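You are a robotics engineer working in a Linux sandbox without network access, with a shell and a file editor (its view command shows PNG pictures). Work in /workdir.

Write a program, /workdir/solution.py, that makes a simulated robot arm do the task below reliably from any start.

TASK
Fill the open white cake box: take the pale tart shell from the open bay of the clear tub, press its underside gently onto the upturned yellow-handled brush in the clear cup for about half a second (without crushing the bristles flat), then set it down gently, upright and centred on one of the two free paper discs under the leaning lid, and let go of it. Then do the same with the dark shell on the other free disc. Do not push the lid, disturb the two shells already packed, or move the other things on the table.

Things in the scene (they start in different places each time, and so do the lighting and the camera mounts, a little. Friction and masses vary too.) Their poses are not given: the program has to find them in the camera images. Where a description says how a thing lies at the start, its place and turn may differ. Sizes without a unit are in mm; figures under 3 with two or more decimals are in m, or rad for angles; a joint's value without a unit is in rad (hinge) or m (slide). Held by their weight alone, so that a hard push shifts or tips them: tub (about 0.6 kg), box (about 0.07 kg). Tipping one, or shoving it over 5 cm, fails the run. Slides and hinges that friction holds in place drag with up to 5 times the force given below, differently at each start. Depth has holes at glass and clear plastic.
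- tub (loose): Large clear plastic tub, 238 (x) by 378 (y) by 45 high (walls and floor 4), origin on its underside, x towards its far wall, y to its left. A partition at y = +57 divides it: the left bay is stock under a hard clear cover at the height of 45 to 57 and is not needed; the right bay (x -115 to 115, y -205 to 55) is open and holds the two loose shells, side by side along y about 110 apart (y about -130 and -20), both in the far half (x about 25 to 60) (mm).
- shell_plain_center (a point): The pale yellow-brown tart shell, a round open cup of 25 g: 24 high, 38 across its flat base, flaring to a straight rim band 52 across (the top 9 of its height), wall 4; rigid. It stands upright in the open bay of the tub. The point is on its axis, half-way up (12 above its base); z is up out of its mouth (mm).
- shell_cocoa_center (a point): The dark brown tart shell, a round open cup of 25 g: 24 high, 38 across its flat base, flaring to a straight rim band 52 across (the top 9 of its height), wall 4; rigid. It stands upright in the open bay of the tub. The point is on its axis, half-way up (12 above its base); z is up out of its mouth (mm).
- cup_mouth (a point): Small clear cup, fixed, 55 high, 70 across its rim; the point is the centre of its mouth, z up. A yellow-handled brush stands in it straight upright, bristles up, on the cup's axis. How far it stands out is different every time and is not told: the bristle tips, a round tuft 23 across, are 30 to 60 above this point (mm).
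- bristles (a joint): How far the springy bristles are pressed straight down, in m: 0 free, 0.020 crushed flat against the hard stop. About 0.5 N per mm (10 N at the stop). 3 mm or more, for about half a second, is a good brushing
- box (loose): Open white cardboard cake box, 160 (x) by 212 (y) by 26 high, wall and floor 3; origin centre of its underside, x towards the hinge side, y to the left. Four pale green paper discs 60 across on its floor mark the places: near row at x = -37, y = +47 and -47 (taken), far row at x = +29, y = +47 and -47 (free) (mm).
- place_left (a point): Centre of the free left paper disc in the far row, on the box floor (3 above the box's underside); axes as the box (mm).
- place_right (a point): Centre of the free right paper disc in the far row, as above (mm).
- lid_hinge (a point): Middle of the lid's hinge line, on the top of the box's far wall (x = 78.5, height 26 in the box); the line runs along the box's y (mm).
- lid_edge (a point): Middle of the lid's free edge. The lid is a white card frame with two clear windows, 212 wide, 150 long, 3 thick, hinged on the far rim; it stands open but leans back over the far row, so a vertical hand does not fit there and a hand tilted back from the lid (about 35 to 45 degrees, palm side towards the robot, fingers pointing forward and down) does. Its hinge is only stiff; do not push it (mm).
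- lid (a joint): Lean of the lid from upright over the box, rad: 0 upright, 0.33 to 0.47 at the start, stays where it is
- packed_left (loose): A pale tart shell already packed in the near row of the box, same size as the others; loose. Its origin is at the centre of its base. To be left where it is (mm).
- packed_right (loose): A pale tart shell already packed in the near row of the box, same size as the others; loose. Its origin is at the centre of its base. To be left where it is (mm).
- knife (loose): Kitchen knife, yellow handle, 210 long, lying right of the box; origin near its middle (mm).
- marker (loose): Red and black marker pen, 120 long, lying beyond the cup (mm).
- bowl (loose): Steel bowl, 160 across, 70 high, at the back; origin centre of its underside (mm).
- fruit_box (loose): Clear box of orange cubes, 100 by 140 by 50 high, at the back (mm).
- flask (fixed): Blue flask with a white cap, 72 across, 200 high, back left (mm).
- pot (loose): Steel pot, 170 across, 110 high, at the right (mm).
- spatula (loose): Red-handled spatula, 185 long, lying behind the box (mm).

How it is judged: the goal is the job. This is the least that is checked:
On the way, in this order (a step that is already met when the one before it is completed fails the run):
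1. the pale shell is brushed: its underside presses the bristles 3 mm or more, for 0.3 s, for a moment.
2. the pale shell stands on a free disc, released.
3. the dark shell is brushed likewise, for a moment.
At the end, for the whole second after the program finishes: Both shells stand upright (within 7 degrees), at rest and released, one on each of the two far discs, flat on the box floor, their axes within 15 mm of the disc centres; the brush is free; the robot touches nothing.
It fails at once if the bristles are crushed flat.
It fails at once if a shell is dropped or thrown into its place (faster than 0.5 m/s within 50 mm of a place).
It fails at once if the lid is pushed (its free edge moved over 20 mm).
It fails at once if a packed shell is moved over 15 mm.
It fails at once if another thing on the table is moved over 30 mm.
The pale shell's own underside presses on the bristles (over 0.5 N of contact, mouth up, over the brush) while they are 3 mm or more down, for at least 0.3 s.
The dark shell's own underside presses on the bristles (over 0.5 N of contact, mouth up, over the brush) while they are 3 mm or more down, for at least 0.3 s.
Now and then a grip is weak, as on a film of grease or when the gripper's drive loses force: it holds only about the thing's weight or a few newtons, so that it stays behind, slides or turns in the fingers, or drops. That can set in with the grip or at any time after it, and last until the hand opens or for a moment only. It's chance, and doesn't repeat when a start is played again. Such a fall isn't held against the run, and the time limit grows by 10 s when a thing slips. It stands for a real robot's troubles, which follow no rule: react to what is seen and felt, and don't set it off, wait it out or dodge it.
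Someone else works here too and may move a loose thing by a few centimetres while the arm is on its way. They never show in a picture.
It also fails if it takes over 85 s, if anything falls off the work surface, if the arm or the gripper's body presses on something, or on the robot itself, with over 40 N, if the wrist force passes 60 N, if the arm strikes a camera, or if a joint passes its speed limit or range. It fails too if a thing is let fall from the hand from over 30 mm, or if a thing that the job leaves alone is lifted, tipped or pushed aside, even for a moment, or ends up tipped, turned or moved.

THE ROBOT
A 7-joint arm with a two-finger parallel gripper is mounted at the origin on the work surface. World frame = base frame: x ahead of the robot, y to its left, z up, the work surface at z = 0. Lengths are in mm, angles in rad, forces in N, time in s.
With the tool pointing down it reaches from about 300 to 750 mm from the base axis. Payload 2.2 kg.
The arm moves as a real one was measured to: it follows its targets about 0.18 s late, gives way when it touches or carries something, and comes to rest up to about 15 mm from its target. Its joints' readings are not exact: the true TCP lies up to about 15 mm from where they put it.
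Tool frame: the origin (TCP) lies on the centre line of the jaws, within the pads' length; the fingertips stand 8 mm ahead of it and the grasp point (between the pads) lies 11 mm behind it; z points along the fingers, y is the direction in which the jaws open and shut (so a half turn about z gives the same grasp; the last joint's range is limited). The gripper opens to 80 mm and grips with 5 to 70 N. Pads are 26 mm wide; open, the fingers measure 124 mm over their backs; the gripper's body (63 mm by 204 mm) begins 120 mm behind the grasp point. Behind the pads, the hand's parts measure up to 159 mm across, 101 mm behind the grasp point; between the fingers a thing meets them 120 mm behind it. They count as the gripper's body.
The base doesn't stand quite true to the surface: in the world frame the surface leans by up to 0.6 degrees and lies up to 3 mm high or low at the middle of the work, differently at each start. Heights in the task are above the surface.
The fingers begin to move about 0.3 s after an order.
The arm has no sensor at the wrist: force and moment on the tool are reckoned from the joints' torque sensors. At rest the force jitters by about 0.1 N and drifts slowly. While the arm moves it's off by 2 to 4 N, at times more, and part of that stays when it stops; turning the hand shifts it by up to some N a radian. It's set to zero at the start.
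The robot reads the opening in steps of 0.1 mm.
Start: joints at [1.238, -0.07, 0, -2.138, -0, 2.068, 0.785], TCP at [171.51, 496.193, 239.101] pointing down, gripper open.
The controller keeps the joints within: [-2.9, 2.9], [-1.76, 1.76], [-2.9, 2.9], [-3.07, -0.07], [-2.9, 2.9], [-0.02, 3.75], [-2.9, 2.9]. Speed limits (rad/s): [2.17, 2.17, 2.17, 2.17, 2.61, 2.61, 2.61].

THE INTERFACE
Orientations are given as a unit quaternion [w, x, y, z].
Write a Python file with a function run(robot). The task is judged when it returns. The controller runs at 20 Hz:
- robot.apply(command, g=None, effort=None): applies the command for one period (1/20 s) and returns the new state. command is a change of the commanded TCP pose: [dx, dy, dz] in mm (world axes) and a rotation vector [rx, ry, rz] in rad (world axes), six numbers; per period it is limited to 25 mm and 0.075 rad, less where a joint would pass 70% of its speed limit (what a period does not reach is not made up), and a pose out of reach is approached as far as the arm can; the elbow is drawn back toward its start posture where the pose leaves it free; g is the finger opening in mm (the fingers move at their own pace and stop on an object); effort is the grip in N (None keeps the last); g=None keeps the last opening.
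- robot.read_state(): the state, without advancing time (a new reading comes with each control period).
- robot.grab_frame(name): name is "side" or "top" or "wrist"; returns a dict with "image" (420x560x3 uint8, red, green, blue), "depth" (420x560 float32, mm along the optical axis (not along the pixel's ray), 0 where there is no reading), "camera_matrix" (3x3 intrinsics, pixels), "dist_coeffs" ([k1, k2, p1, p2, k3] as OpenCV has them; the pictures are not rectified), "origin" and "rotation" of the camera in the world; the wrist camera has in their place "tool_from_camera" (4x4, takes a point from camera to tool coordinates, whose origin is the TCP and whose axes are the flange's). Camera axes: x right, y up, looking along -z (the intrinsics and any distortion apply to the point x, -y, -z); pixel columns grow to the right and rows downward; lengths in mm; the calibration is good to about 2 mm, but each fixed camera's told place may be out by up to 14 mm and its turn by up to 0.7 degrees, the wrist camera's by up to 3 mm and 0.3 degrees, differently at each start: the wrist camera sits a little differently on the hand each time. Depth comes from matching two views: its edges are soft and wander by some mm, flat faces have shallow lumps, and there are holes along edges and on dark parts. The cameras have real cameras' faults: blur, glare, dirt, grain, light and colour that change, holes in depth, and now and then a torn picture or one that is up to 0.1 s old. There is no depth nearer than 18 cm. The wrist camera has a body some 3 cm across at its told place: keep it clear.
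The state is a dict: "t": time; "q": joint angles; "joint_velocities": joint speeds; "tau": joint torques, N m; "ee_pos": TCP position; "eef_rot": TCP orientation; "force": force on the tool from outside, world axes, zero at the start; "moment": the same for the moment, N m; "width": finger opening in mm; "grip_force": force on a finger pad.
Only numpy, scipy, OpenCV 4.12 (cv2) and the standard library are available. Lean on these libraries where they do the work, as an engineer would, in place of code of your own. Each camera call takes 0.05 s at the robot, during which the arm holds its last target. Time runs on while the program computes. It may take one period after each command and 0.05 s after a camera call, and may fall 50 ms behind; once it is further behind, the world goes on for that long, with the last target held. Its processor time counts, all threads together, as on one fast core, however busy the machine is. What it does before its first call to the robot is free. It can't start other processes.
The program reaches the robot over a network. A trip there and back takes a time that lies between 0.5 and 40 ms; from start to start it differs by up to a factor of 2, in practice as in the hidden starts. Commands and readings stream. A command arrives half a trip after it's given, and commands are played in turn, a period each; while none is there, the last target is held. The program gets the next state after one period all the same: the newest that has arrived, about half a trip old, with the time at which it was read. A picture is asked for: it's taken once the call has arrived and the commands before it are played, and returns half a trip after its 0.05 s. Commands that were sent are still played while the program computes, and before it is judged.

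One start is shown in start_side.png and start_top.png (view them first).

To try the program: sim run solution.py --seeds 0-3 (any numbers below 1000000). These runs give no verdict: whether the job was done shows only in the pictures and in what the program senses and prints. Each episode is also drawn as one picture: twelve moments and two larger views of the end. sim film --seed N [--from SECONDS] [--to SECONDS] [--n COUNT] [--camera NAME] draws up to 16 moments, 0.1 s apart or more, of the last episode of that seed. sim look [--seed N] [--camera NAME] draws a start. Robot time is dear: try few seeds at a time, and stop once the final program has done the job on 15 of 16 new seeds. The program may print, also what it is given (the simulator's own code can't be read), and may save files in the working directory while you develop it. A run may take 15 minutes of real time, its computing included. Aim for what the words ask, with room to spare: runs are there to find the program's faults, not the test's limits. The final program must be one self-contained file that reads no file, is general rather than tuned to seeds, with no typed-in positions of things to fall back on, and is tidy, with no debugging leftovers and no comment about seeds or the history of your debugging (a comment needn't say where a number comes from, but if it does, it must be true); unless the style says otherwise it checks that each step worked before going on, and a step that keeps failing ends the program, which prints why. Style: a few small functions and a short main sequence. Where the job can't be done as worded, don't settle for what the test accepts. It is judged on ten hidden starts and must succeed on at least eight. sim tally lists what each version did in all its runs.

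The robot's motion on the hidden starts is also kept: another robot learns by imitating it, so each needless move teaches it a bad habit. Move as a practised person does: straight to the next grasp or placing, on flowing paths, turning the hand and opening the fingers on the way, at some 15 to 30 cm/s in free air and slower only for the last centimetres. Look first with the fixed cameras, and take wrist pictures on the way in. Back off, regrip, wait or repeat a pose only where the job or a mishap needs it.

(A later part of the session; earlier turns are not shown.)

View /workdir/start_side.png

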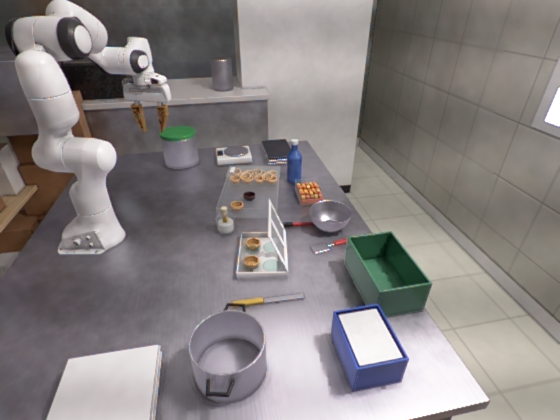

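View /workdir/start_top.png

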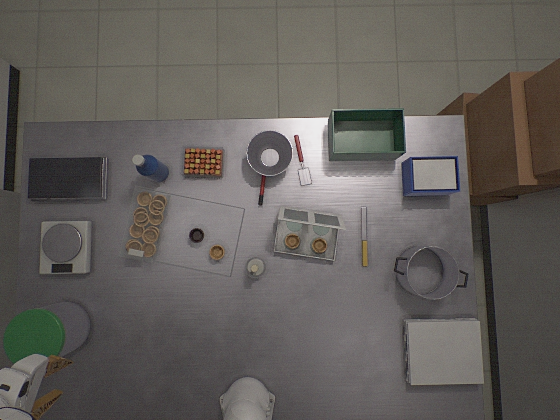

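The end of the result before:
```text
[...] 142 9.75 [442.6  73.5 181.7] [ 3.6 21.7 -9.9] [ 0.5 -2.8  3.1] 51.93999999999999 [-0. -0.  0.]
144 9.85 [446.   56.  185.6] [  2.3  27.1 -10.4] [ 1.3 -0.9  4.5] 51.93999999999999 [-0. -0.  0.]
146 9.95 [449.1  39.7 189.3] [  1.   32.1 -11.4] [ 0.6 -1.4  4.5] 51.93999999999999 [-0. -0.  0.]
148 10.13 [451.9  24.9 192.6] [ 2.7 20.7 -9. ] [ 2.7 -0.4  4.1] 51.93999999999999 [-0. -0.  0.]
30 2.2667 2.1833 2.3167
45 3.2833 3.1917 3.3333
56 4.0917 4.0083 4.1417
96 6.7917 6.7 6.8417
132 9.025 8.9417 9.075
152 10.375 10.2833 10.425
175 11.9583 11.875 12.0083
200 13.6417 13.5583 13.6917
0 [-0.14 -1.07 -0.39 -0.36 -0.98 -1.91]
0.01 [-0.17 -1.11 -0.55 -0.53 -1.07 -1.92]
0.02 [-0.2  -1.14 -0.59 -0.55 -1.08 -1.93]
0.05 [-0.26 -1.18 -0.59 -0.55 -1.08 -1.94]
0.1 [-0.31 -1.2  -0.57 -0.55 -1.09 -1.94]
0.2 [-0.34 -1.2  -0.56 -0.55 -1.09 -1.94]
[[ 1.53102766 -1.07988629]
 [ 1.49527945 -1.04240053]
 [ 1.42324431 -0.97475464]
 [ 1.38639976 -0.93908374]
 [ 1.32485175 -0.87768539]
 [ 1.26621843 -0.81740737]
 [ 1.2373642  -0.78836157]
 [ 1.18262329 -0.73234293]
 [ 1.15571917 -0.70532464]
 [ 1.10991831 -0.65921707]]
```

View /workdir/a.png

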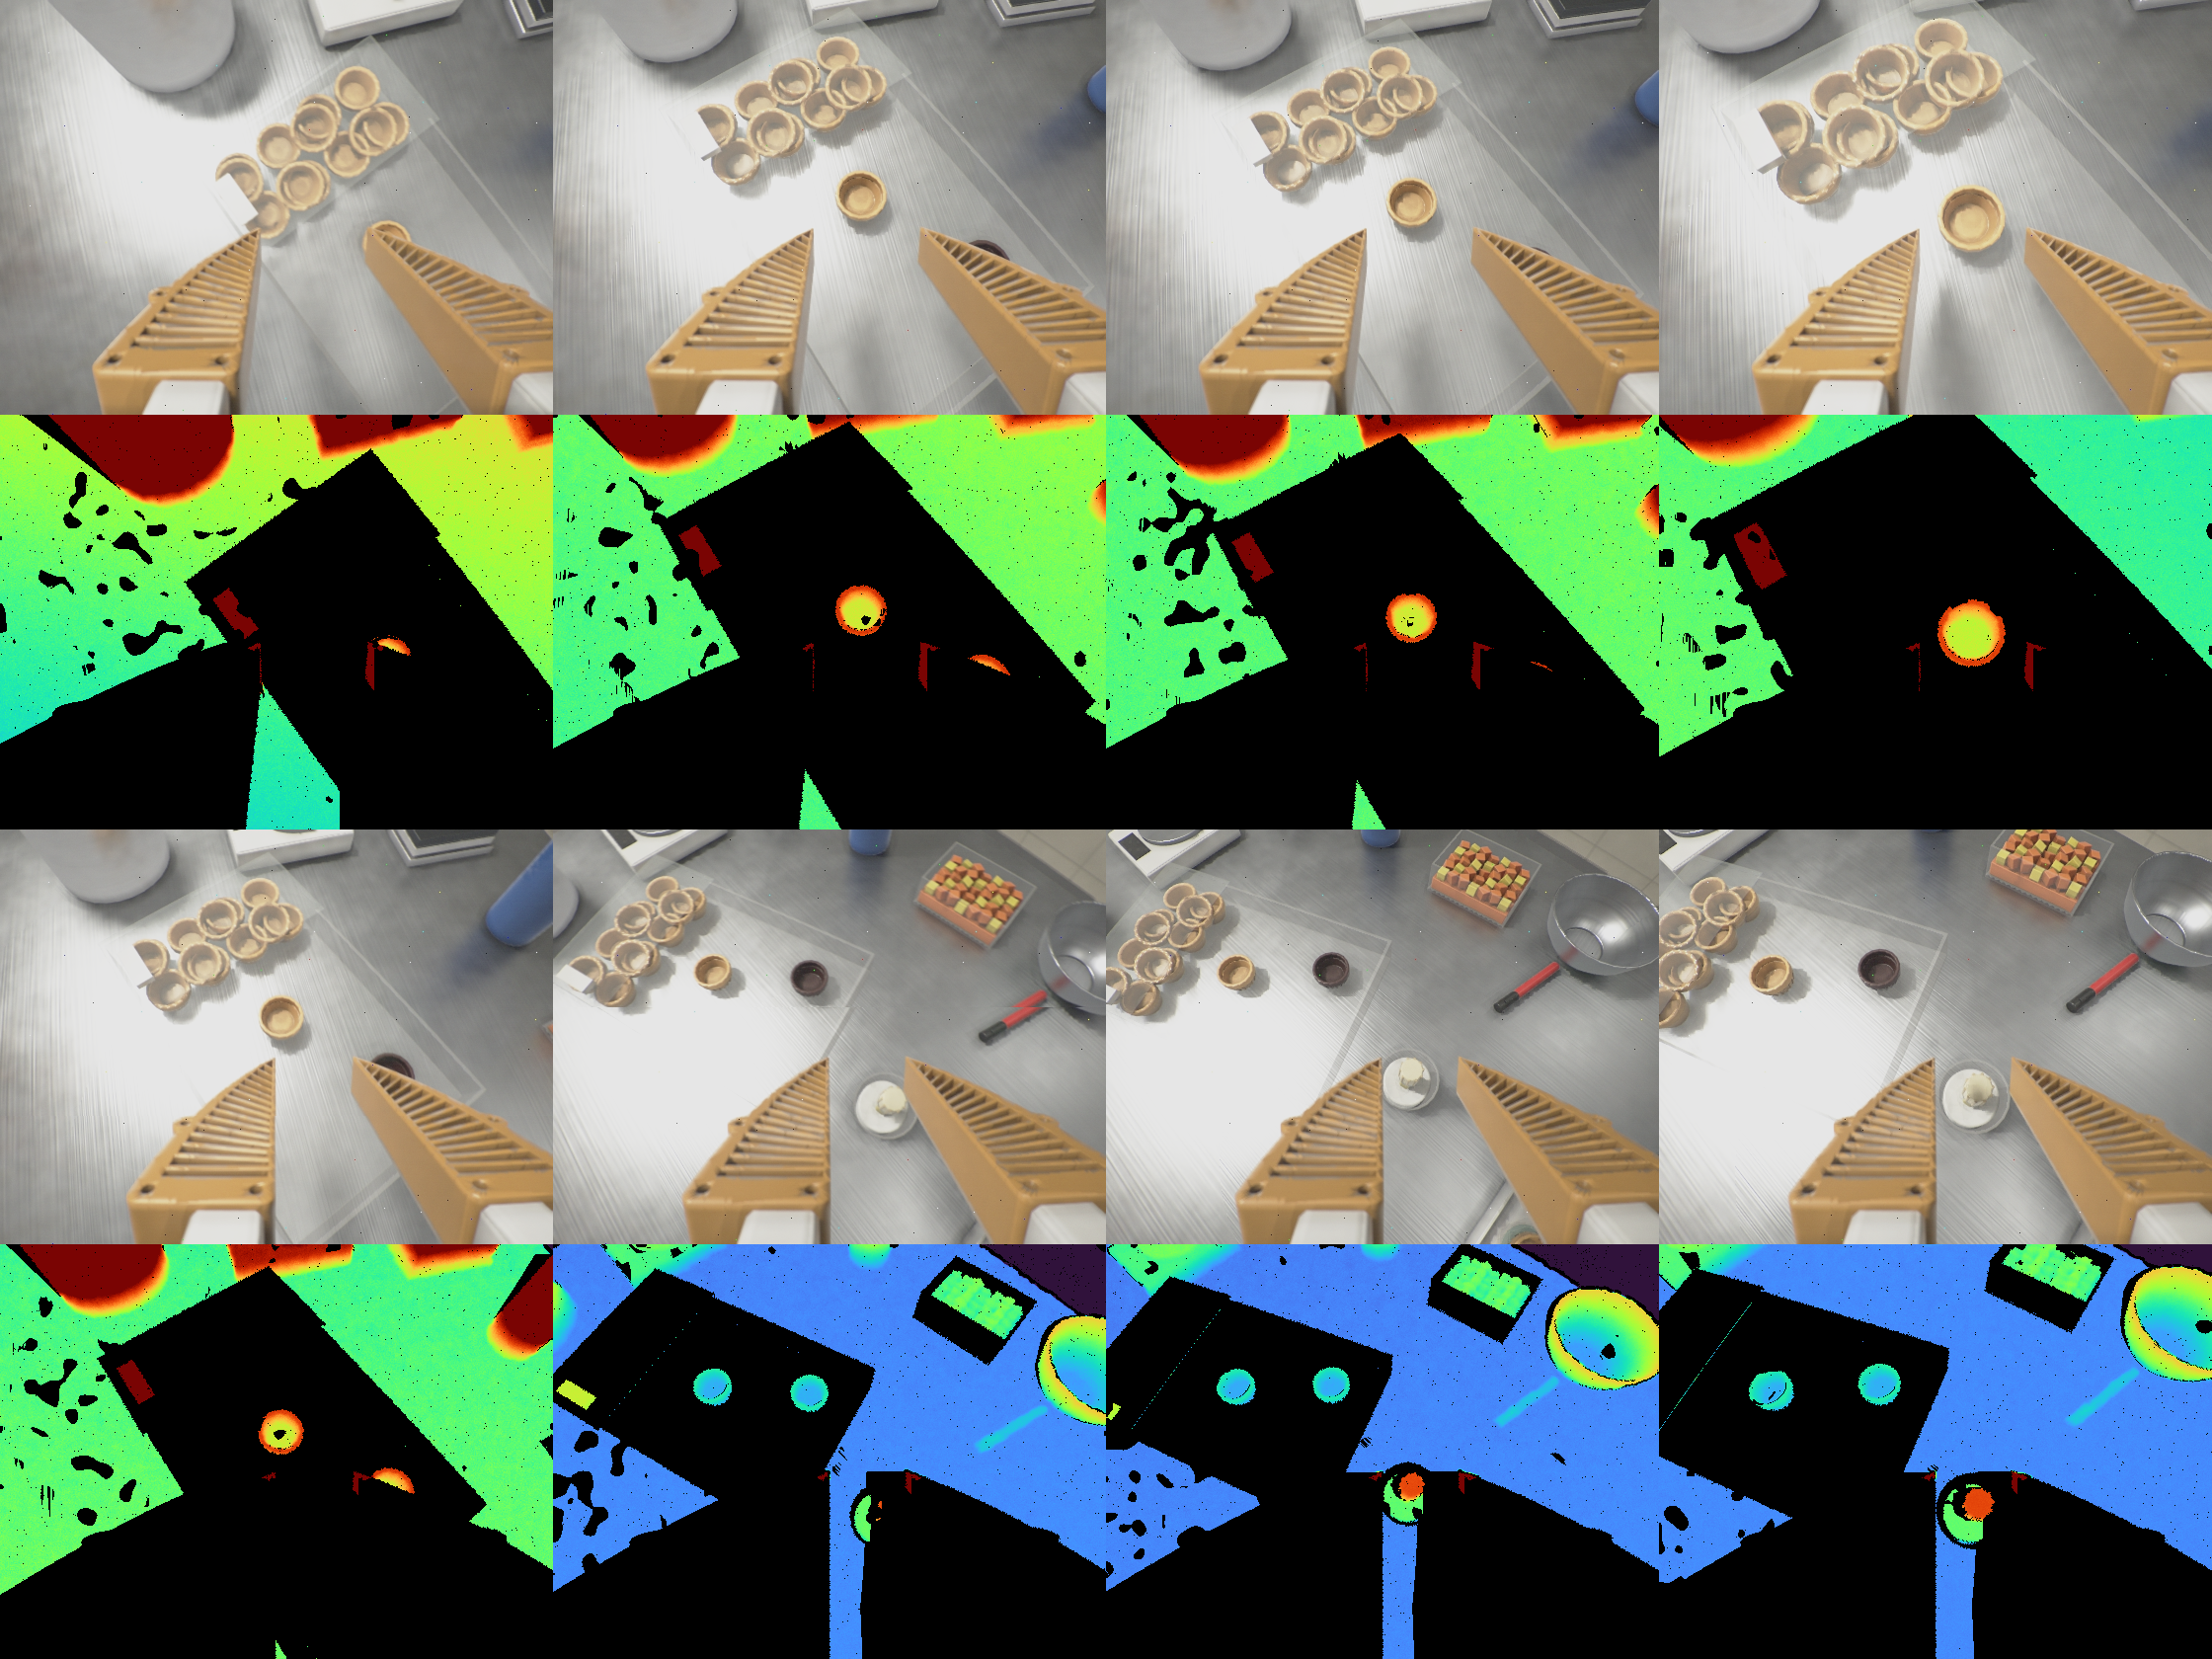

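```bash
cd /workdir; cat > dev/t3.py <<'E'
import sys;sys.path.insert(0,'dev')
from base import *
import pickle,kin
from scipy.optimize import least_squares
np.set_printoptions(suppress=True,linewidth=200)
top,S,log,frames=pickle.load(open('data/h.pkl','rb'))
Q=np.array([s['q'] for x,s in log])
print(Q[::12,2].round(2))
for mode in ('proj','direct','clipn'):
  for gain,cl in ((.02,9),(.03,9),(.05,9),(.05,.015),(.05,.02),(.1,.02),(.1,.03),(.1,.015),(.3,.02),(.3,.03)):
    q=kin.q0.copy();E=[]
    for x,s in log:
        R=kin.hand(x[3],x[4])
        for it in range(2):
            p,RR,J,_=kin.fk(q);Ji=np.linalg.pinv(J);e=np.r_[(x[:3]-p)/1000,Rotation.from_matrix(R@RR.T).as_rotvec()]
            N=np.eye(7)-Ji@J
            if mode=='proj': d=N[:,2]*np.clip(-gain*q[2],-cl,cl)
            elif mode=='direct': d=N[:,2]/N[2,2]*np.clip(-gain*q[2],-cl,cl)
            else:
                d=N[:,2]*-gain*q[2]; d*=min(1,cl/(np.linalg.norm(d)+1e-9))
            q=q+Ji@e+(it==0)*d
        E.append(q)
    E=np.array(E);print(mode,gain,cl,np.sqrt(((E[:-3]-Q[3:])**2).mean(0)).round(2))
t=np.array([s['t'] for x,s in log]);U=np.array([x[:3] for x,s in log]);Y=np.array([s['ee_pos'] for x,s in log])
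tt=np.arange(0,t[-1]+.1,.005)
def simu(d,a,b):
    u=U[np.clip(np.searchsorted(t-0.05+d,tt)-1,0,None)];y=u[0].copy();w=y.copy();o=[]
    for k in u: w=w+(k-w)*(1-np.exp(-.005/a));y=y+(w-y)*(1-np.exp(-.005/b));o.append(y)
    return np.array(o)[np.searchsorted(tt,t)]
r=[(np.sqrt((np.diff((simu(d,a,b)-Y)[::3],axis=0)**2).mean()),np.sqrt(((simu(d,a,b)-Y)**2).mean()),d,a,b) for d in (0.0,.03,.06,.09) for a in (.06,.09,.12,.15) for b in (.002,.03,.06)]
print(np.array(sorted(r)[:6]).round(3))
E
python3 dev/t3.py; for s in $(seq 4 23); do sim look --seed $s --camera top | tail -1; done; ls pics
```

```text
[-0.   -0.05 -0.24 -0.77 -1.05 -1.03 -1.18 -0.95 -0.74 -0.6  -0.53 -0.45 -0.43 -0.41 -0.39 -0.38 -0.39 -0.39 -0.37 -0.35 -0.35 -0.35 -0.64 -0.64 -0.53 -0.42 -0.32 -0.2  -0.15 -0.11 -0.08 -0.08 -0.07
 -0.01  0.  ]
proj 0.02 9 [0.32 0.14 0.33 0.04 0.18 0.11 0.12]
proj 0.03 9 [0.17 0.04 0.17 0.03 0.08 0.04 0.07]
proj 0.05 9 [0.31 0.05 0.31 0.03 0.13 0.06 0.09]
proj 0.05 0.015 [0.2  0.05 0.21 0.03 0.1  0.05 0.08]
proj 0.05 0.02 [0.21 0.04 0.22 0.03 0.1  0.05 0.08]
proj 0.1 0.02 [0.27 0.05 0.28 0.03 0.13 0.06 0.1 ]
proj 0.1 0.03 [0.36 0.05 0.36 0.03 0.15 0.07 0.11]
proj 0.1 0.015 [0.22 0.05 0.23 0.03 0.11 0.05 0.08]
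proj 0.3 0.02 [0.32 0.05 0.33 0.03 0.15 0.07 0.11]
proj 0.3 0.03 [0.42 0.06 0.42 0.03 0.17 0.08 0.12]
direct 0.02 9 [0.31 0.05 0.31 0.03 0.13 0.06 0.1 ]
direct 0.03 9 [0.38 0.06 0.38 0.03 0.15 0.07 0.11]
direct 0.05 9 [0.44 0.06 0.45 0.03 0.17 0.08 0.12]
direct 0.05 0.015 [0.4  0.06 0.41 0.03 0.16 0.07 0.11]
direct 0.05 0.02 [0.43 0.06 0.43 0.03 0.17 0.08 0.12]
direct 0.1 0.02 [0.46 0.06 0.47 0.03 0.18 0.08 0.13]
direct 0.1 0.03 [0.48 0.06 0.49 0.04 0.18 0.09 0.13]
direct 0.1 0.015 [0.43 0.06 0.44 0.03 0.17 0.08 0.12]
direct 0.3 0.02 [0.48 0.06 0.49 0.04 0.19 0.09 0.13]
direct 0.3 0.03 [0.5  0.06 0.51 0.04 0.19 0.09 0.14]
clipn 0.02 9 [0.32 0.14 0.33 0.04 0.18 0.11 0.12]
clipn 0.03 9 [0.17 0.04 0.17 0.03 0.08 0.04 0.07]
clipn 0.05 9 [0.31 0.05 0.31 0.03 0.13 0.06 0.09]
clipn 0.05 0.015 [0.25 0.05 0.25 0.03 0.12 0.05 0.09]
clipn 0.05 0.02 [0.29 0.05 0.29 0.03 0.12 0.06 0.09]
clipn 0.1 0.02 [0.37 0.05 0.37 0.03 0.15 0.07 0.11]
clipn 0.1 0.03 [0.41 0.06 0.42 0.03 0.16 0.08 0.11]
clipn 0.1 0.015 [0.31 0.05 0.32 0.03 0.14 0.07 0.1 ]
clipn 0.3 0.02 [0.42 0.06 0.43 0.03 0.17 0.08 0.12]
clipn 0.3 0.03 [0.47 0.06 0.47 0.03 0.18 0.08 0.13]
[[1.946 5.487 0.09  0.12  0.06 ]
 [2.006 5.833 0.09  0.15  0.06 ]
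 [2.017 5.537 0.09  0.09  0.06 ]
 [2.026 5.52  0.09  0.15  0.03 ]
 [2.072 5.54  0.06  0.15  0.06 ]
 [2.085 5.557 0.09  0.12  0.03 ]]
picture: /workdir/pics/look_1.png
picture: /workdir/pics/look_2.png
picture: /workdir/pics/look_3.png
picture: /workdir/pics/look_4.png
picture: /workdir/pics/look_5.png
picture: /workdir/pics/look_6.png
picture: /workdir/pics/look_7.png
picture: /workdir/pics/look_8.png
picture: /workdir/pics/look_9.png
picture: /workdir/pics/look_10.png
picture: /workdir/pics/look_11.png
picture: /workdir/pics/look_12.png
picture: /workdir/pics/look_13.png
picture: /workdir/pics/look_14.png
picture: /workdir/pics/look_15.png
picture: /workdir/pics/look_16.png
picture: /workdir/pics/look_17.png
picture: /workdir/pics/look_18.png
picture: /workdir/pics/look_19.png
picture: /workdir/pics/look_20.png
film_5_0.png
look_1.png
look_10.png
look_11.png
look_12.png
look_13.png
look_14.png
look_15.png
look_16.png
look_17.png
look_18.png
look_19.png
look_2.png
look_20.png
look_3.png
look_4.png
look_5.png
look_6.png
look_7.png
look_8.png
look_9.png
```

```bash
cd /workdir; python3 - <<'E'
import cv2,numpy as np
a=[cv2.imread('pics/look_%d.png'%i) for i in range(1,21)];print(a[0].shape)
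a=[cv2.resize(x[110:400,90:420],None,fx=1.25,fy=1.25) for x in a]
cv2.imwrite('a.png',np.vstack([np.hstack(a[i:i+5]) for i in range(0,20,5)]))
E
```

View /workdir/a.png

```text
(420, 560, 3)
```

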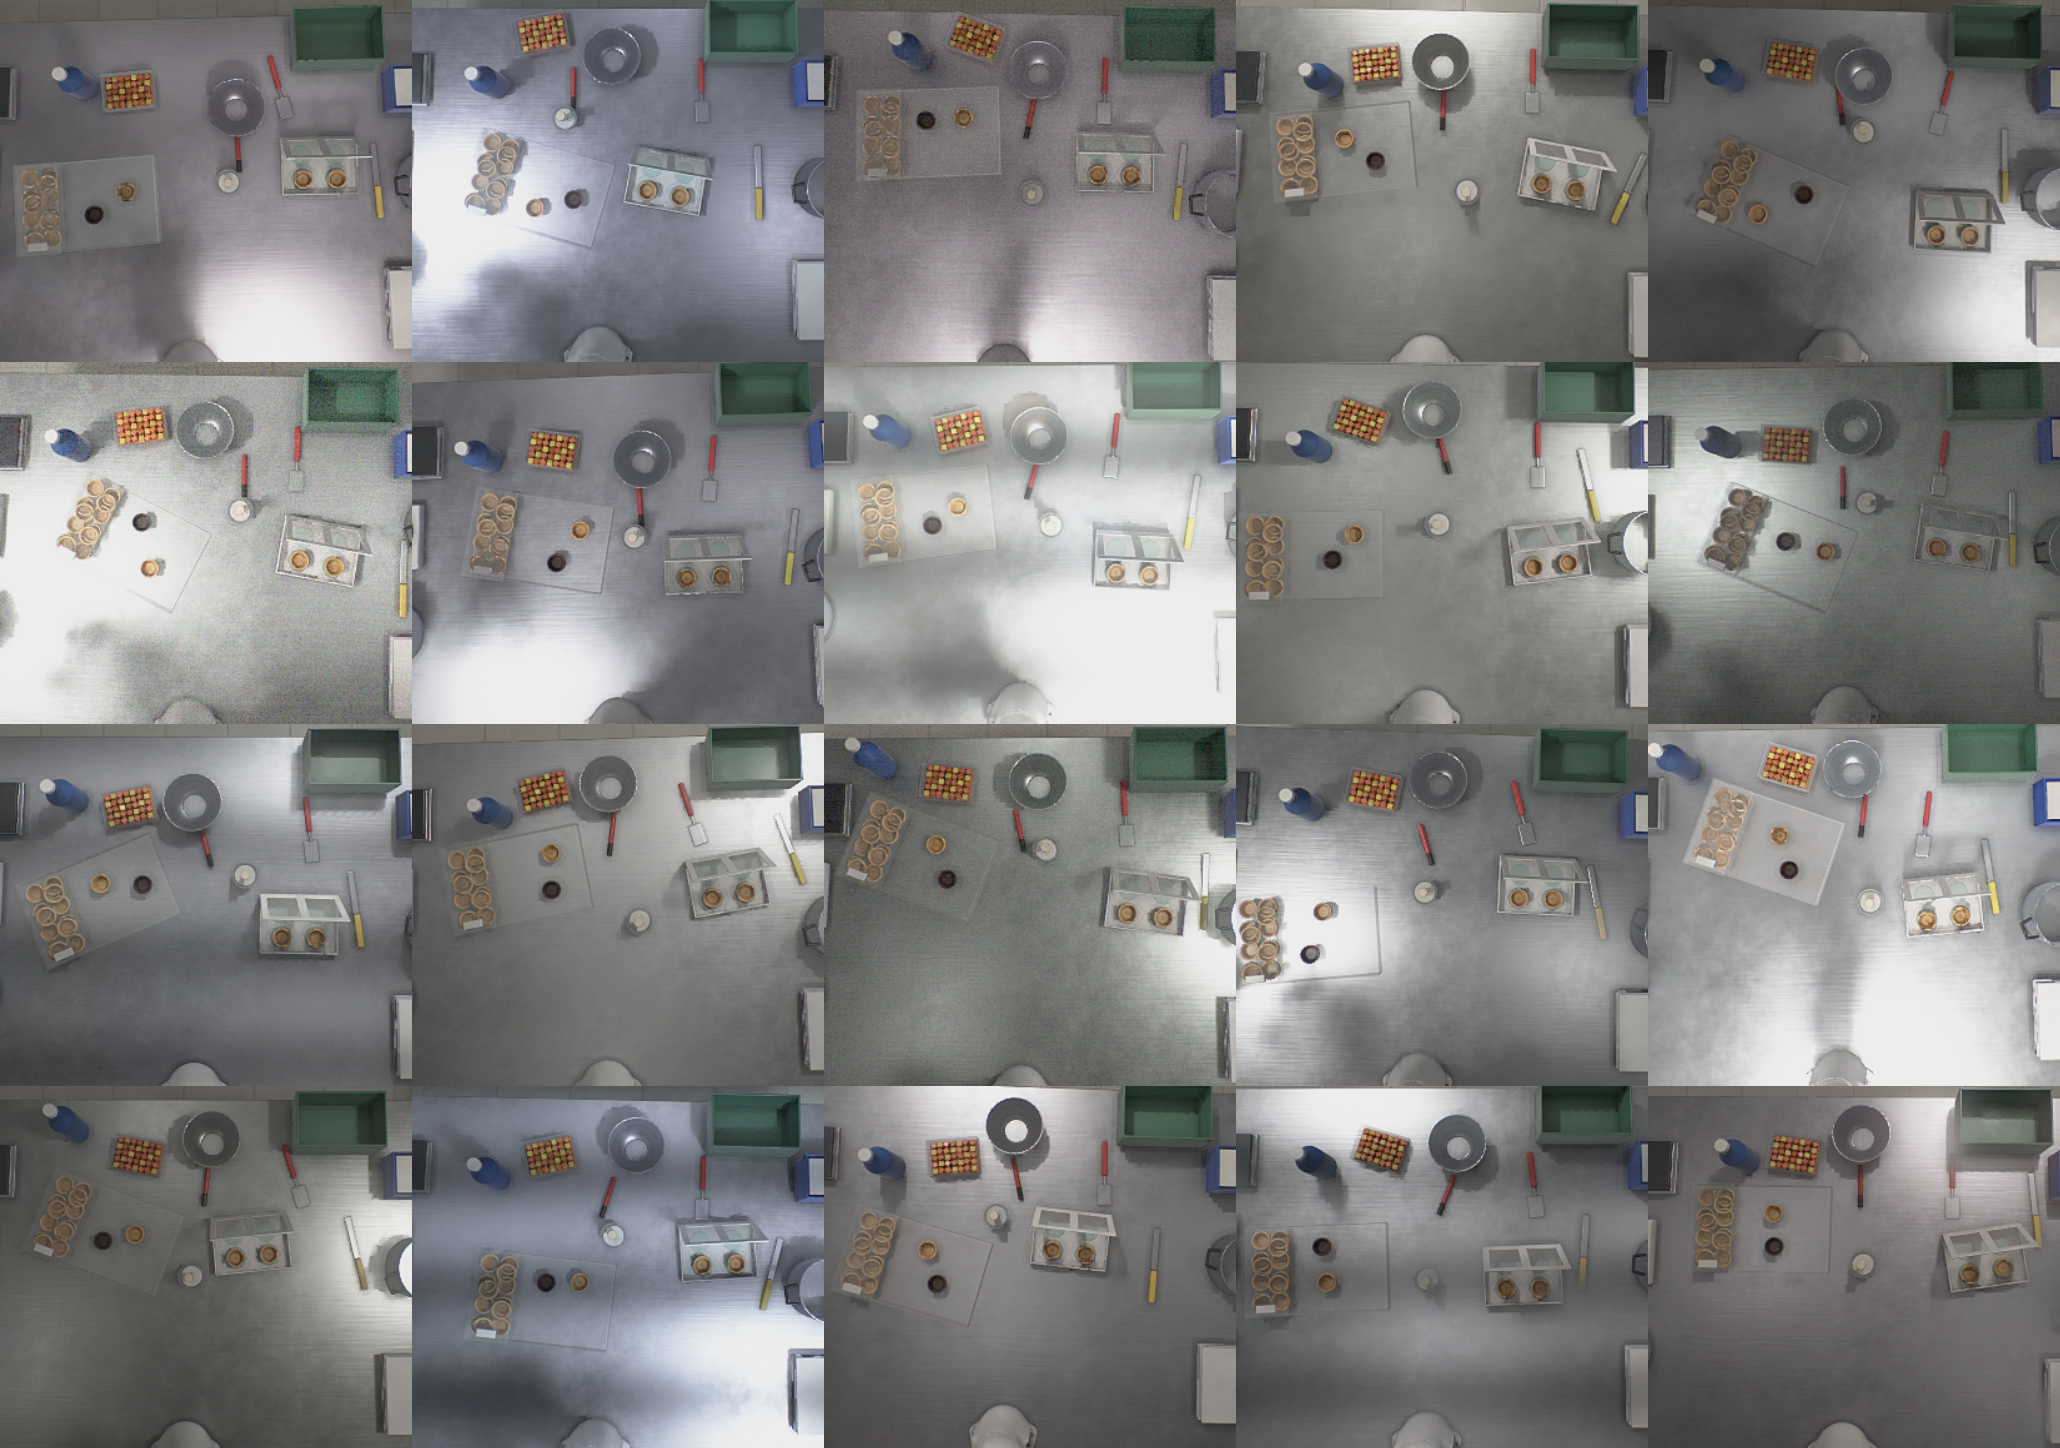

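```bash
cd /workdir; cat > dev/t4.py <<'E'
import sys;sys.path.insert(0,'dev')
from base import *
import pickle,kin
from scipy.optimize import least_squares
np.set_printoptions(suppress=True,linewidth=200)
top,S,log,frames=pickle.load(open('data/h.pkl','rb'))
Q=np.array([s['q'] for x,s in log])
# null-space velocity per tick against candidate pulls
rows=[];y=[]
for i in range(3,len(Q)-6,3):
    q=(Q[i]+Q[i+5])/2;J=kin.fk(q)[2];n=np.linalg.svd(J)[2][-1];n*=np.sign(n[2])
    y.append(n@(Q[i+5]-Q[i])/5);rows.append(n*(kin.q0-q))
rows=np.array(rows);y=np.array(y)
w=np.linalg.lstsq(rows,y,rcond=None)[0];print(w.round(4),np.std(y-rows@w),y.std())
for c in ([2],[2,4],[1,2,3],[1,2,3,4,5]):
    w=np.linalg.lstsq(rows[:,c],y,rcond=None)[0];print(c,w.round(4),np.std(y-rows[:,c]@w))
for nm,c in (('2-6',[1,2,3,4,5]),('2-7',[1,2,3,4,5,6]),('3,5',[2,4])):
    r=rows[:,c].sum(1);print(nm,r@y/(r@r),np.std(y-r*(r@y/(r@r))))
print(np.c_[y,rows[:,2]*.03,rows[:,4]*.03][::3].round(4))
E
python3 dev/t4.py
```

```text
[-0.0006  0.1205  0.0341 -0.3087 -0.0876 -0.0941  0.0379] 0.0023811510663349924 0.00738164816589071
[2] [0.0264] 0.003930412833019391
[2, 4] [0.0331 0.0145] 0.002659788475317845
[1, 2, 3] [-0.0554  0.0346 -0.0954] 0.002575560696957263
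[1, 2, 3, 4, 5] [-0.0689  0.0351 -0.0049  0.0079 -0.0026] 0.00253684848071266
2-6 0.032125460456949355 0.00271247952128122
2-7 0.01036574598945324 0.004994893204540742
3,5 0.028249967412470576 0.003669535013978019
[[-0.0005  0.0001 -0.    ]
 [ 0.0007  0.0016  0.    ]
 [ 0.0026  0.0051 -0.0004]
 [ 0.005   0.0106 -0.0044]
 [ 0.0063  0.0137 -0.009 ]
 [ 0.005   0.0139 -0.0111]
 [ 0.0154  0.0144 -0.0122]
 [ 0.0238  0.0218 -0.0098]
 [ 0.0258  0.0227  0.0038]
 [ 0.0239  0.0191  0.0037]
 [ 0.0206  0.016   0.0032]
 [ 0.0175  0.0134  0.0026]
 [ 0.016   0.012   0.0013]
 [ 0.0095  0.0103 -0.0054]
 [ 0.0066  0.009  -0.007 ]
 [ 0.0053  0.0082 -0.0081]
 [ 0.0044  0.0075 -0.0083]
 [ 0.0033  0.0072 -0.0083]
 [ 0.0023  0.0068 -0.0083]
 [ 0.0013  0.0067 -0.0083]
 [ 0.0049  0.0072 -0.0089]
 [ 0.001   0.0076 -0.0084]
 [ 0.0019  0.0076 -0.0083]
 [ 0.0096  0.0073 -0.0088]
 [ 0.0021  0.0063 -0.0113]
 [ 0.0011  0.0057 -0.0117]
 [-0.0001  0.0056 -0.0116]
 [-0.0014  0.0056 -0.0117]
 [-0.0016  0.0068 -0.0138]
 [ 0.0088  0.013  -0.0107]
 [ 0.0147  0.0137 -0.0035]
 [ 0.0141  0.0117 -0.003 ]
 [ 0.0121  0.01   -0.0027]
 [ 0.0057  0.0086 -0.0025]
 [ 0.0074  0.0066 -0.0084]
 [ 0.0026  0.0037 -0.0121]
 [-0.0032  0.003  -0.0116]
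 [-0.0034  0.0026 -0.0107]
 [-0.0013  0.0022 -0.0088]
 [-0.001   0.0018 -0.0057]
 [ 0.      0.0017 -0.0046]
 [-0.0001  0.0017 -0.0045]
 [ 0.0003  0.0016 -0.003 ]
 [ 0.0019  0.0006  0.0013]
 [ 0.0003  0.0001  0.0031]
 [ 0.0007 -0.0001  0.0031]]
```

```bash
cd /workdir; cat > dev/t5.py <<'E'
import sys;sys.path.insert(0,'dev')
import numpy as np,kin
from scipy.spatial.transform import Rotation
np.set_printoptions(suppress=True,linewidth=200,precision=2)
W=np.array([0,0,.033,0,.0145,0,0]);lo=np.array([-2.9,-1.76,-2.9,-3.07,-2.9,-.02,-2.9]);hi=np.array([2.9,1.76,2.9,-.07,2.9,3.75,2.9])
def step(q,p,R):
    for it in range(2):
        pp,RR,J,_=kin.fk(q);Ji=J.T@np.linalg.inv(J@J.T+1e-5*np.eye(6));e=np.r_[(p-pp)/1000,Rotation.from_matrix(R@RR.T).as_rotvec()]
        q=q+Ji@e+(it==0)*(np.eye(7)-Ji@J)@(W*(kin.q0-q))
    return q
def sim(way):
    q=kin.q0.copy();x=np.r_[171.5,496.2,239.1,1.238,0];out=[]
    for w,v,hold in way:
        n=int(max(np.linalg.norm(w[:3]-x[:3])/v,abs(w[3]-x[3])/.7)*20)+1;Q=[q]
        for i in range(n+hold):
            y=x+(w-x)*min(1,(i+1)/n);q=step(q,y[:3],kin.hand(y[3],y[4]));Q.append(q)
        Q=np.array(Q);x=w;out.append((Q[-1],np.minimum(Q-lo,hi-Q).min(0),abs(np.diff(Q,axis=0)).max()*20))
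    return out
def pose(xy,z,yaw,t,back=0): return np.r_[np.r_[xy,z]-back*kin.hand(yaw,t)[:,2],yaw,t]
b=lambda p:np.arctan2(p[1],p[0])
if __name__=='__main__':
  t=np.radians(35)
  for sh,cup,pl,by in [((370,200),(440,-80),(440,-200),-12),((370,200),(440,0),(540,-140),-12),((620,150),(640,0),(620,-120),-10),((400,100),(600,-100),(430,-330),10),((450,200),(480,-20),(480,-150),-12),((450,200),(480,-20),(560,-220),0)]:
    y1=b(sh)+.7;y2=b(cup)+.6;y3=np.radians(by)
    way=[(pose(sh,25,y1,t,100),250,0),(pose(sh,25,y1,t),70,20),(pose(sh,25,y1,t,120),200,0),(pose(cup,140,y2,t,60),250,0),(pose(cup,120,y2,t),50,20),(pose(pl,40,y3,t,130),200,0),(pose(pl,25,y3,t),70,30),(pose(pl,40,y3,t,150),200,0),(pose(sh,25,y1,t,120),250,0),(pose(sh,25,y1,t),70,20)]
    print(sh,cup,pl,'rel',by-np.degrees(b(pl)))
    for q,m,v in sim(way): print('  ',q,m.min().round(2),m.argmin()+1,v.round(2))
E
python3 dev/t5.py
```

```text
(370, 200) (440, -80) (440, -200) rel 12.443954780416536
   [ 0.96 -0.67 -1.06 -3.08  0.03  2.93 -0.49] -0.03 4 1.35
   [ 1.89 -0.66 -1.72 -2.94  0.44  3.36 -0.82] -0.01 4 0.71
   [ 0.75 -0.67 -0.79 -3.08  0.31  2.81 -0.68] -0.01 4 2.0
   [ 0.07 -0.68 -0.54 -2.98  0.34  2.77 -0.36] -0.02 4 0.98
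   [ 0.62 -0.47 -0.93 -2.92  0.69  3.08 -0.66] 0.09 4 0.57
   [-0.12 -0.56 -0.27 -3.11  0.77  3.19 -0.18] -0.04 4 0.85
   [ 1.45 -0.78 -1.88 -2.81  0.68  3.87 -0.45] -0.12 6 1.1
   [ 0.53 -0.72 -0.78 -2.85  1.9   3.61 -1.37] -0.12 6 8.68
   [ 1.64 -1.3  -1.28 -2.7   1.93  3.98 -2.33] -0.23 6 0.7
   [ 1.94 -1.4  -1.61 -2.71  1.36  3.97 -1.93] -0.23 6 0.33
(370, 200) (440, 0) (540, -140) rel 2.5344550805401216
   [ 0.96 -0.67 -1.06 -3.08  0.03  2.93 -0.49] -0.03 4 1.35
   [ 1.89 -0.66 -1.72 -2.94  0.44  3.36 -0.82] -0.01 4 0.71
   [ 0.75 -0.67 -0.79 -3.08  0.31  2.81 -0.68] -0.01 4 2.0
   [ 0.21 -0.71 -0.52 -3.    0.33  2.75 -0.36] -0.01 4 0.87
   [ 0.75 -0.48 -0.9  -2.94  0.67  3.08 -0.65] 0.07 4 0.56
   [ 0.26 -0.24 -0.3  -2.86  1.01  3.33 -0.11] 0.11 4 1.55
   [ 1.85 -0.92 -1.92 -2.52  0.92  3.98 -0.54] -0.23 6 6.9
   [ 1.33 -0.82 -1.22 -2.71  1.49  3.99 -0.85] -0.24 6 0.94
   [ 1.66 -1.38 -1.28 -2.71  1.87  4.05 -2.29] -0.3 6 0.85
   [ 1.94 -1.51 -1.61 -2.7   1.34  4.07 -1.97] -0.32 6 0.3
(620, 150) (640, 0) (620, -120) rel 0.9540626433983341
   [ 0.81  0.23 -0.76 -2.32  1.3   2.51 -1.16] 0.4 4 1.7
   [ 0.34  0.45 -0.18 -2.15  1.45  2.66 -1.27] 0.75 4 0.39
   [ 0.26  0.12 -0.22 -2.36  1.14  2.6  -1.07] 0.71 4 0.56
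   [ 0.15  0.01 -0.26 -2.34  0.95  2.65 -0.72] 0.71 4 0.71
   [-0.02  0.22 -0.03 -2.25  1.16  2.75 -0.9 ] 0.73 4 0.17
   [-0.01 -0.02  0.01 -2.61  1.14  3.26 -0.2 ] 0.46 4 2.65
   [ 0.36  0.51 -0.42 -2.12  2.2   3.05 -1.17] 0.46 4 2.12
   [-0.15 -0.12  0.08 -2.73  0.59  3.23  0.28] 0.34 4 8.91
   [ 0.57  0.13 -0.54 -2.36  1.18  2.57 -1.09] 0.34 4 3.28
   [ 0.23  0.45 -0.06 -2.15  1.41  2.71 -1.26] 0.71 4 0.27
(400, 100) (600, -100) (430, -330) rel 47.504142360270144
   [ 0.67 -0.7  -1.07 -3.1  -0.07  2.91 -0.44] -0.09 4 1.19
   [ 1.6  -0.65 -1.71 -2.97  0.41  3.36 -0.8 ] -0.03 4 0.72
   [ 0.45 -0.7  -0.78 -3.1   0.28  2.79 -0.67] -0.03 4 2.02
   [ 0.76 -0.15 -1.04 -2.47  0.77  2.76 -0.62] -0.03 4 0.78
   [ 0.19  0.16 -0.41 -2.34  1.27  2.71 -0.98] 0.6 4 0.59
   [-0.43 -0.16 -0.53 -2.59  0.91  2.53 -1.1 ] 0.46 4 0.39
   [-0.71  0.28 -0.07 -2.41  1.45  2.64 -1.49] 0.48 4 0.35
   [-0.85 -0.19 -0.15 -2.59  0.91  2.45 -1.1 ] 0.48 4 0.67
   [-0.28 -0.53  0.16 -3.01  1.14  2.46 -1.22] 0.06 4 0.6
   [ 0.04  0.01  0.09 -2.79  1.78  2.7  -1.74] 0.06 4 0.4
(450, 200) (480, -20) (480, -150) rel 5.354024636261322
   [ 1.3  -0.53 -1.26 -2.87  0.25  2.99 -0.57] 0.14 4 1.45
   [ 2.09 -0.64 -1.88 -2.73  0.48  3.3  -0.79] 0.2 4 0.61
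   [ 1.1  -0.51 -1.05 -2.88  0.4   2.9  -0.67] 0.19 4 1.76
   [ 0.36 -0.58 -0.65 -2.89  0.33  2.82 -0.35] 0.16 4 1.25
   [ 0.95 -0.4  -1.09 -2.81  0.74  3.07 -0.69] 0.18 4 0.59
   [ 0.05 -0.43 -0.15 -3.04  0.98  3.29 -0.13] 0.03 4 1.25
   [ 1.7  -0.81 -1.91 -2.74  0.76  3.96 -0.37] -0.21 6 2.9
   [ 0.91 -0.72 -0.89 -2.87  1.63  3.78 -0.91] -0.21 6 1.64
   [ 1.79 -1.27 -1.37 -2.49  1.88  3.98 -2.31] -0.23 6 0.82
   [ 2.05 -1.75 -1.56 -2.43  1.32  4.26 -2.11] -0.51 6 0.33
(450, 200) (480, -20) (560, -220) rel 21.44773632710535
   [ 1.3  -0.53 -1.26 -2.87  0.25  2.99 -0.57] 0.14 4 1.45
   [ 2.09 -0.64 -1.88 -2.73  0.48  3.3  -0.79] 0.2 4 0.61
   [ 1.1  -0.51 -1.05 -2.88  0.4   2.9  -0.67] 0.19 4 1.76
   [ 0.36 -0.58 -0.65 -2.89  0.33  2.82 -0.35] 0.16 4 1.25
   [ 0.95 -0.4  -1.09 -2.81  0.74  3.07 -0.69] 0.18 4 0.59
   [ 0.64 -0.27 -1.06 -2.69  0.82  3.1  -0.49] 0.26 4 0.53
   [ 1.76 -0.71 -2.07 -2.4   0.91  3.5  -0.78] 0.25 6 1.16
   [ 0.33 -0.29 -0.78 -2.73  0.75  3.04 -0.43] 0.25 6 3.53
   [ 0.86 -0.36 -0.73 -2.83  0.86  2.79 -1.  ] 0.17 4 0.57
   [ 0.68  0.18 -0.35 -2.57  1.7   2.67 -1.59] 0.24 4 0.7
```

```bash
cd /workdir; cat > dev/t6.py <<'E'
import sys;sys.path.insert(0,'dev')
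from base import *
import pickle,kin
from scipy.optimize import least_squares
np.set_printoptions(suppress=True,linewidth=200,precision=3)
top,S,log,frames=pickle.load(open('data/h.pkl','rb'))
Q=np.array([s['q'] for x,s in log]);Rs=[kin.hand(x[3],x[4]) for x,s in log]
def roll(W,lam=1e-6):
    q=kin.q0.copy();E=[]
    for (x,s),R in zip(log,Rs):
        for it in range(2):
            p,RR,J,_=kin.fk(q);Ji=J.T@np.linalg.inv(J@J.T+lam*np.eye(6));e=np.r_[(x[:3]-p)/1000,Rotation.from_matrix(R@RR.T).as_rotvec()]
            q=q+Ji@e+(it==0)*(np.eye(7)-Ji@J)@(W*(kin.q0-q))
        E.append(q)
    return np.array(E)[:-3]-Q[3:]
for m in ([0,1,1,1,1,1,0],[0,1,1,1,0,0,0],[0,0,1,0,.4,0,0],[0,1,1,1,1,0,0],[0,1,1,1,1,1,1],[0,0,1,0,1,0,0],[0,0,1,0,0,0,0]):
    r=least_squares(lambda g:roll(g[0]*np.array(m))[::5,2],[.03],diff_step=.02,max_nfev=8);print(m,r.x,np.sqrt((roll(r.x[0]*np.array(m))**2).mean(0)))
r=least_squares(lambda g:roll(g)[::5].ravel(),[0.001,.03,.03,.03,.015,.02,0.001],x_scale=.01,max_nfev=15);print(r.x,np.sqrt((roll(r.x)**2).mean(0)))
E
python3 dev/t6.py
```

```text
[0, 1, 1, 1, 1, 1, 0] [0.032] [0.038 0.042 0.036 0.031 0.04  0.016 0.047]
[0, 1, 1, 1, 0, 0, 0] [0.019] [0.122 0.048 0.124 0.032 0.067 0.031 0.062]
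[0, 0, 1, 0, 0.4, 0, 0] [0.031] [0.024 0.042 0.021 0.031 0.04  0.016 0.047]
[0, 1, 1, 1, 1, 0, 0] [0.04] [0.305 0.103 0.334 0.048 0.292 0.099 0.208]
[0, 1, 1, 1, 1, 1, 1] [-0.009] [0.41  0.177 0.427 0.045 0.28  0.143 0.185]
[0, 0, 1, 0, 1, 0, 0] [0.056] [0.342 0.11  0.387 0.056 0.399 0.109 0.288]
[0, 0, 1, 0, 0, 0, 0] [0.023] [0.1   0.046 0.102 0.032 0.059 0.027 0.058]
[-0.002 -0.017  0.034  0.013  0.014 -0.008  0.002] [0.035 0.041 0.032 0.03  0.036 0.016 0.045]
```

```bash
cd /workdir; cat > dev/t7.py <<'E'
import sys;sys.path.insert(0,'dev')
import t5,numpy as np,kin
from t5 import *
from multiprocessing import Pool
def h(y):return np.array([np.cos(y),np.sin(y),0,0,0])
U=np.array([0,0,1.,0,0])
def one(a):
    seed,td,r1,r2,skew,m=a
    t5.W=[np.array([0,0,.031,0,.0125,0,0]),np.array([0,1,1,1,1,1,0])*.032][m]
    g=np.random.default_rng(seed);t=np.radians(td)
    s1=np.r_[g.uniform(350,640),g.uniform(50,290)];s2=np.clip(s1+g.uniform(-90,90,2),[340,30],[650,300]);cup=np.r_[g.uniform(420,650),g.uniform(-130,30)]
    box=np.r_[g.uniform(400,600),g.uniform(-390,-170)];by=np.radians(g.uniform(-12,12));way=[]
    for sh,side in((s1,-47),(s2,47)):
        pl=box+29*h(by)[:2]+side*h(by+np.pi/2)[:2];y1=b(sh)+r1;y2=b(cup)+r2;y3=by+skew
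        G=pose(sh,25,y1,t);B=pose(cup,115,y2,t);P=pose(pl,23,y3,t)
        way+=[(G+90*U-33*h(y1),250,0),(G,60,20),(G+90*U,200,0),(B+40*U-45*h(y2),250,0),(B,50,25),(B+20*U,100,0),(P+110*U-75*h(y3),200,0),(P+40*U-20*h(y3),100,0),(P,40,25),(P+110*U-75*h(y3),200,0)]
    o=sim(way);M=np.array([x[1] for x in o]);V=np.array([x[2] for x in o])
    return M.min(),M.min(0).argmin()+1,M.min(1).argmin(),V.max(),V.argmax(),np.degrees(by-b(pl)),np.hypot(*pl)
if __name__=='__main__':
  with Pool(4) as P:
    for td,r1,r2,sk in ((30,.7,.6,0),(30,1,.7,0),(26,.8,.6,0),(30,.8,.3,0),(35,1,.7,0)):
      for m in (0,1):
        R=np.array(P.map(one,[(s,td,r1,r2,sk,m) for s in range(40)]))
        print(td,r1,r2,sk,m,'limit',(R[:,0]<.03).sum(),'fast',(R[:,3]>1.5).sum(),(R[:,3]>2.5).sum())
        if m==0: print(R[(R[:,0]<.03)|(R[:,3]>2.5)])
E
OMP_NUM_THREADS=1 OPENBLAS_NUM_THREADS=1 python3 dev/t7.py
```

```text
30 0.7 0.6 0 0 limit 6 fast 34 6
[[ -0.05   4.     0.     2.06   2.    36.04 603.02]
 [  0.02   4.    16.     2.05  19.    27.7  452.86]
 [  0.38   6.    18.     2.64  16.     2.25 627.38]
 [  0.25   4.    10.     2.77  16.     3.84 633.25]
 [  0.13   4.    10.     3.49  19.    20.59 598.81]
 [  0.     4.    10.     2.71  19.    20.21 461.79]
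 [ -0.1    4.    10.     2.27  16.     6.34 657.95]
 [ -0.     4.     0.     2.01   2.    15.81 581.  ]
 [  0.03   4.    10.     1.86   2.    30.4  590.57]
 [  0.05   4.     0.     2.55  19.     9.77 562.34]
 [  0.21   4.     0.     2.63  19.    19.95 641.62]]
30 0.7 0.6 0 1 limit 6 fast 33 7
30 1 0.7 0 0 limit 2 fast 27 4
[[  0.03   4.    16.     1.98  19.    27.7  452.86]
 [  0.38   6.    18.     2.74  16.     2.25 627.38]
 [  0.36   4.    10.     2.78  16.     3.84 633.25]
 [  0.01   4.    16.     2.57  19.    20.21 461.79]
 [  0.15   4.     0.     2.52  19.     9.77 562.34]]
30 1 0.7 0 1 limit 2 fast 27 5
26 0.8 0.6 0 0 limit 3 fast 25 2
[[  0.01   4.     0.     2.27   2.    36.04 603.02]
 [  0.03   4.    16.     2.59  19.    20.21 461.79]
 [ -0.03   4.    11.     2.19   2.     6.34 657.95]
 [  0.17   4.     0.     2.57   2.    13.97 621.83]]
26 0.8 0.6 0 1 limit 3 fast 25 2
30 0.8 0.3 0 0 limit 10 fast 30 7
[[ -0.03   4.     3.     2.23   6.    36.04 603.02]
 [ -0.02   4.     3.     1.34   0.    22.35 620.09]
 [  0.01   4.    16.     2.57  19.    27.7  452.86]
 [  0.     4.     3.     5.34   6.    46.3  533.1 ]
 [ -0.01   4.     3.     1.35   5.    41.75 639.93]
 [ -0.01   4.    19.     4.44  19.    20.21 461.79]
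 [ -0.07   4.     3.     1.86   2.     6.34 657.95]
 [ -0.02   4.     3.     1.38  19.    13.25 618.13]
 [ -0.03   4.     3.     2.05   7.    15.81 581.  ]
 [  0.3    4.     0.     4.24   1.    14.07 628.52]
 [  0.02   4.     3.     2.51   9.    22.69 532.01]
 [  0.08   4.     0.     2.63  19.     9.77 562.34]
 [  0.23   4.     0.     3.44   3.    19.95 641.62]]
30 0.8 0.3 0 1 limit 10 fast 30 8
35 1 0.7 0 0 limit 5 fast 33 8
[[  0.17   6.    18.     4.29   0.    19.37 578.82]
 [  0.01   4.     0.     1.5    2.    36.04 603.02]
 [  0.02   4.    16.     1.9   19.    27.7  452.86]
 [  0.43   4.     0.     2.75  19.     2.25 627.38]
 [  0.33   4.     0.     4.86   0.     3.84 633.25]
 [  0.01   4.    16.     2.72  19.    20.21 461.79]
 [ -1.54   6.    19.     3.56   9.     4.44 629.62]
 [ -0.     4.     0.     1.74  19.     6.34 657.95]
 [  0.17   6.    18.     3.87  19.    14.07 628.52]
 [  0.12   4.     0.     3.6    9.     9.77 562.34]
 [  0.32   4.    10.     5.51   0.    43.19 534.39]]
35 1 0.7 0 1 limit 4 fast 34 7
```

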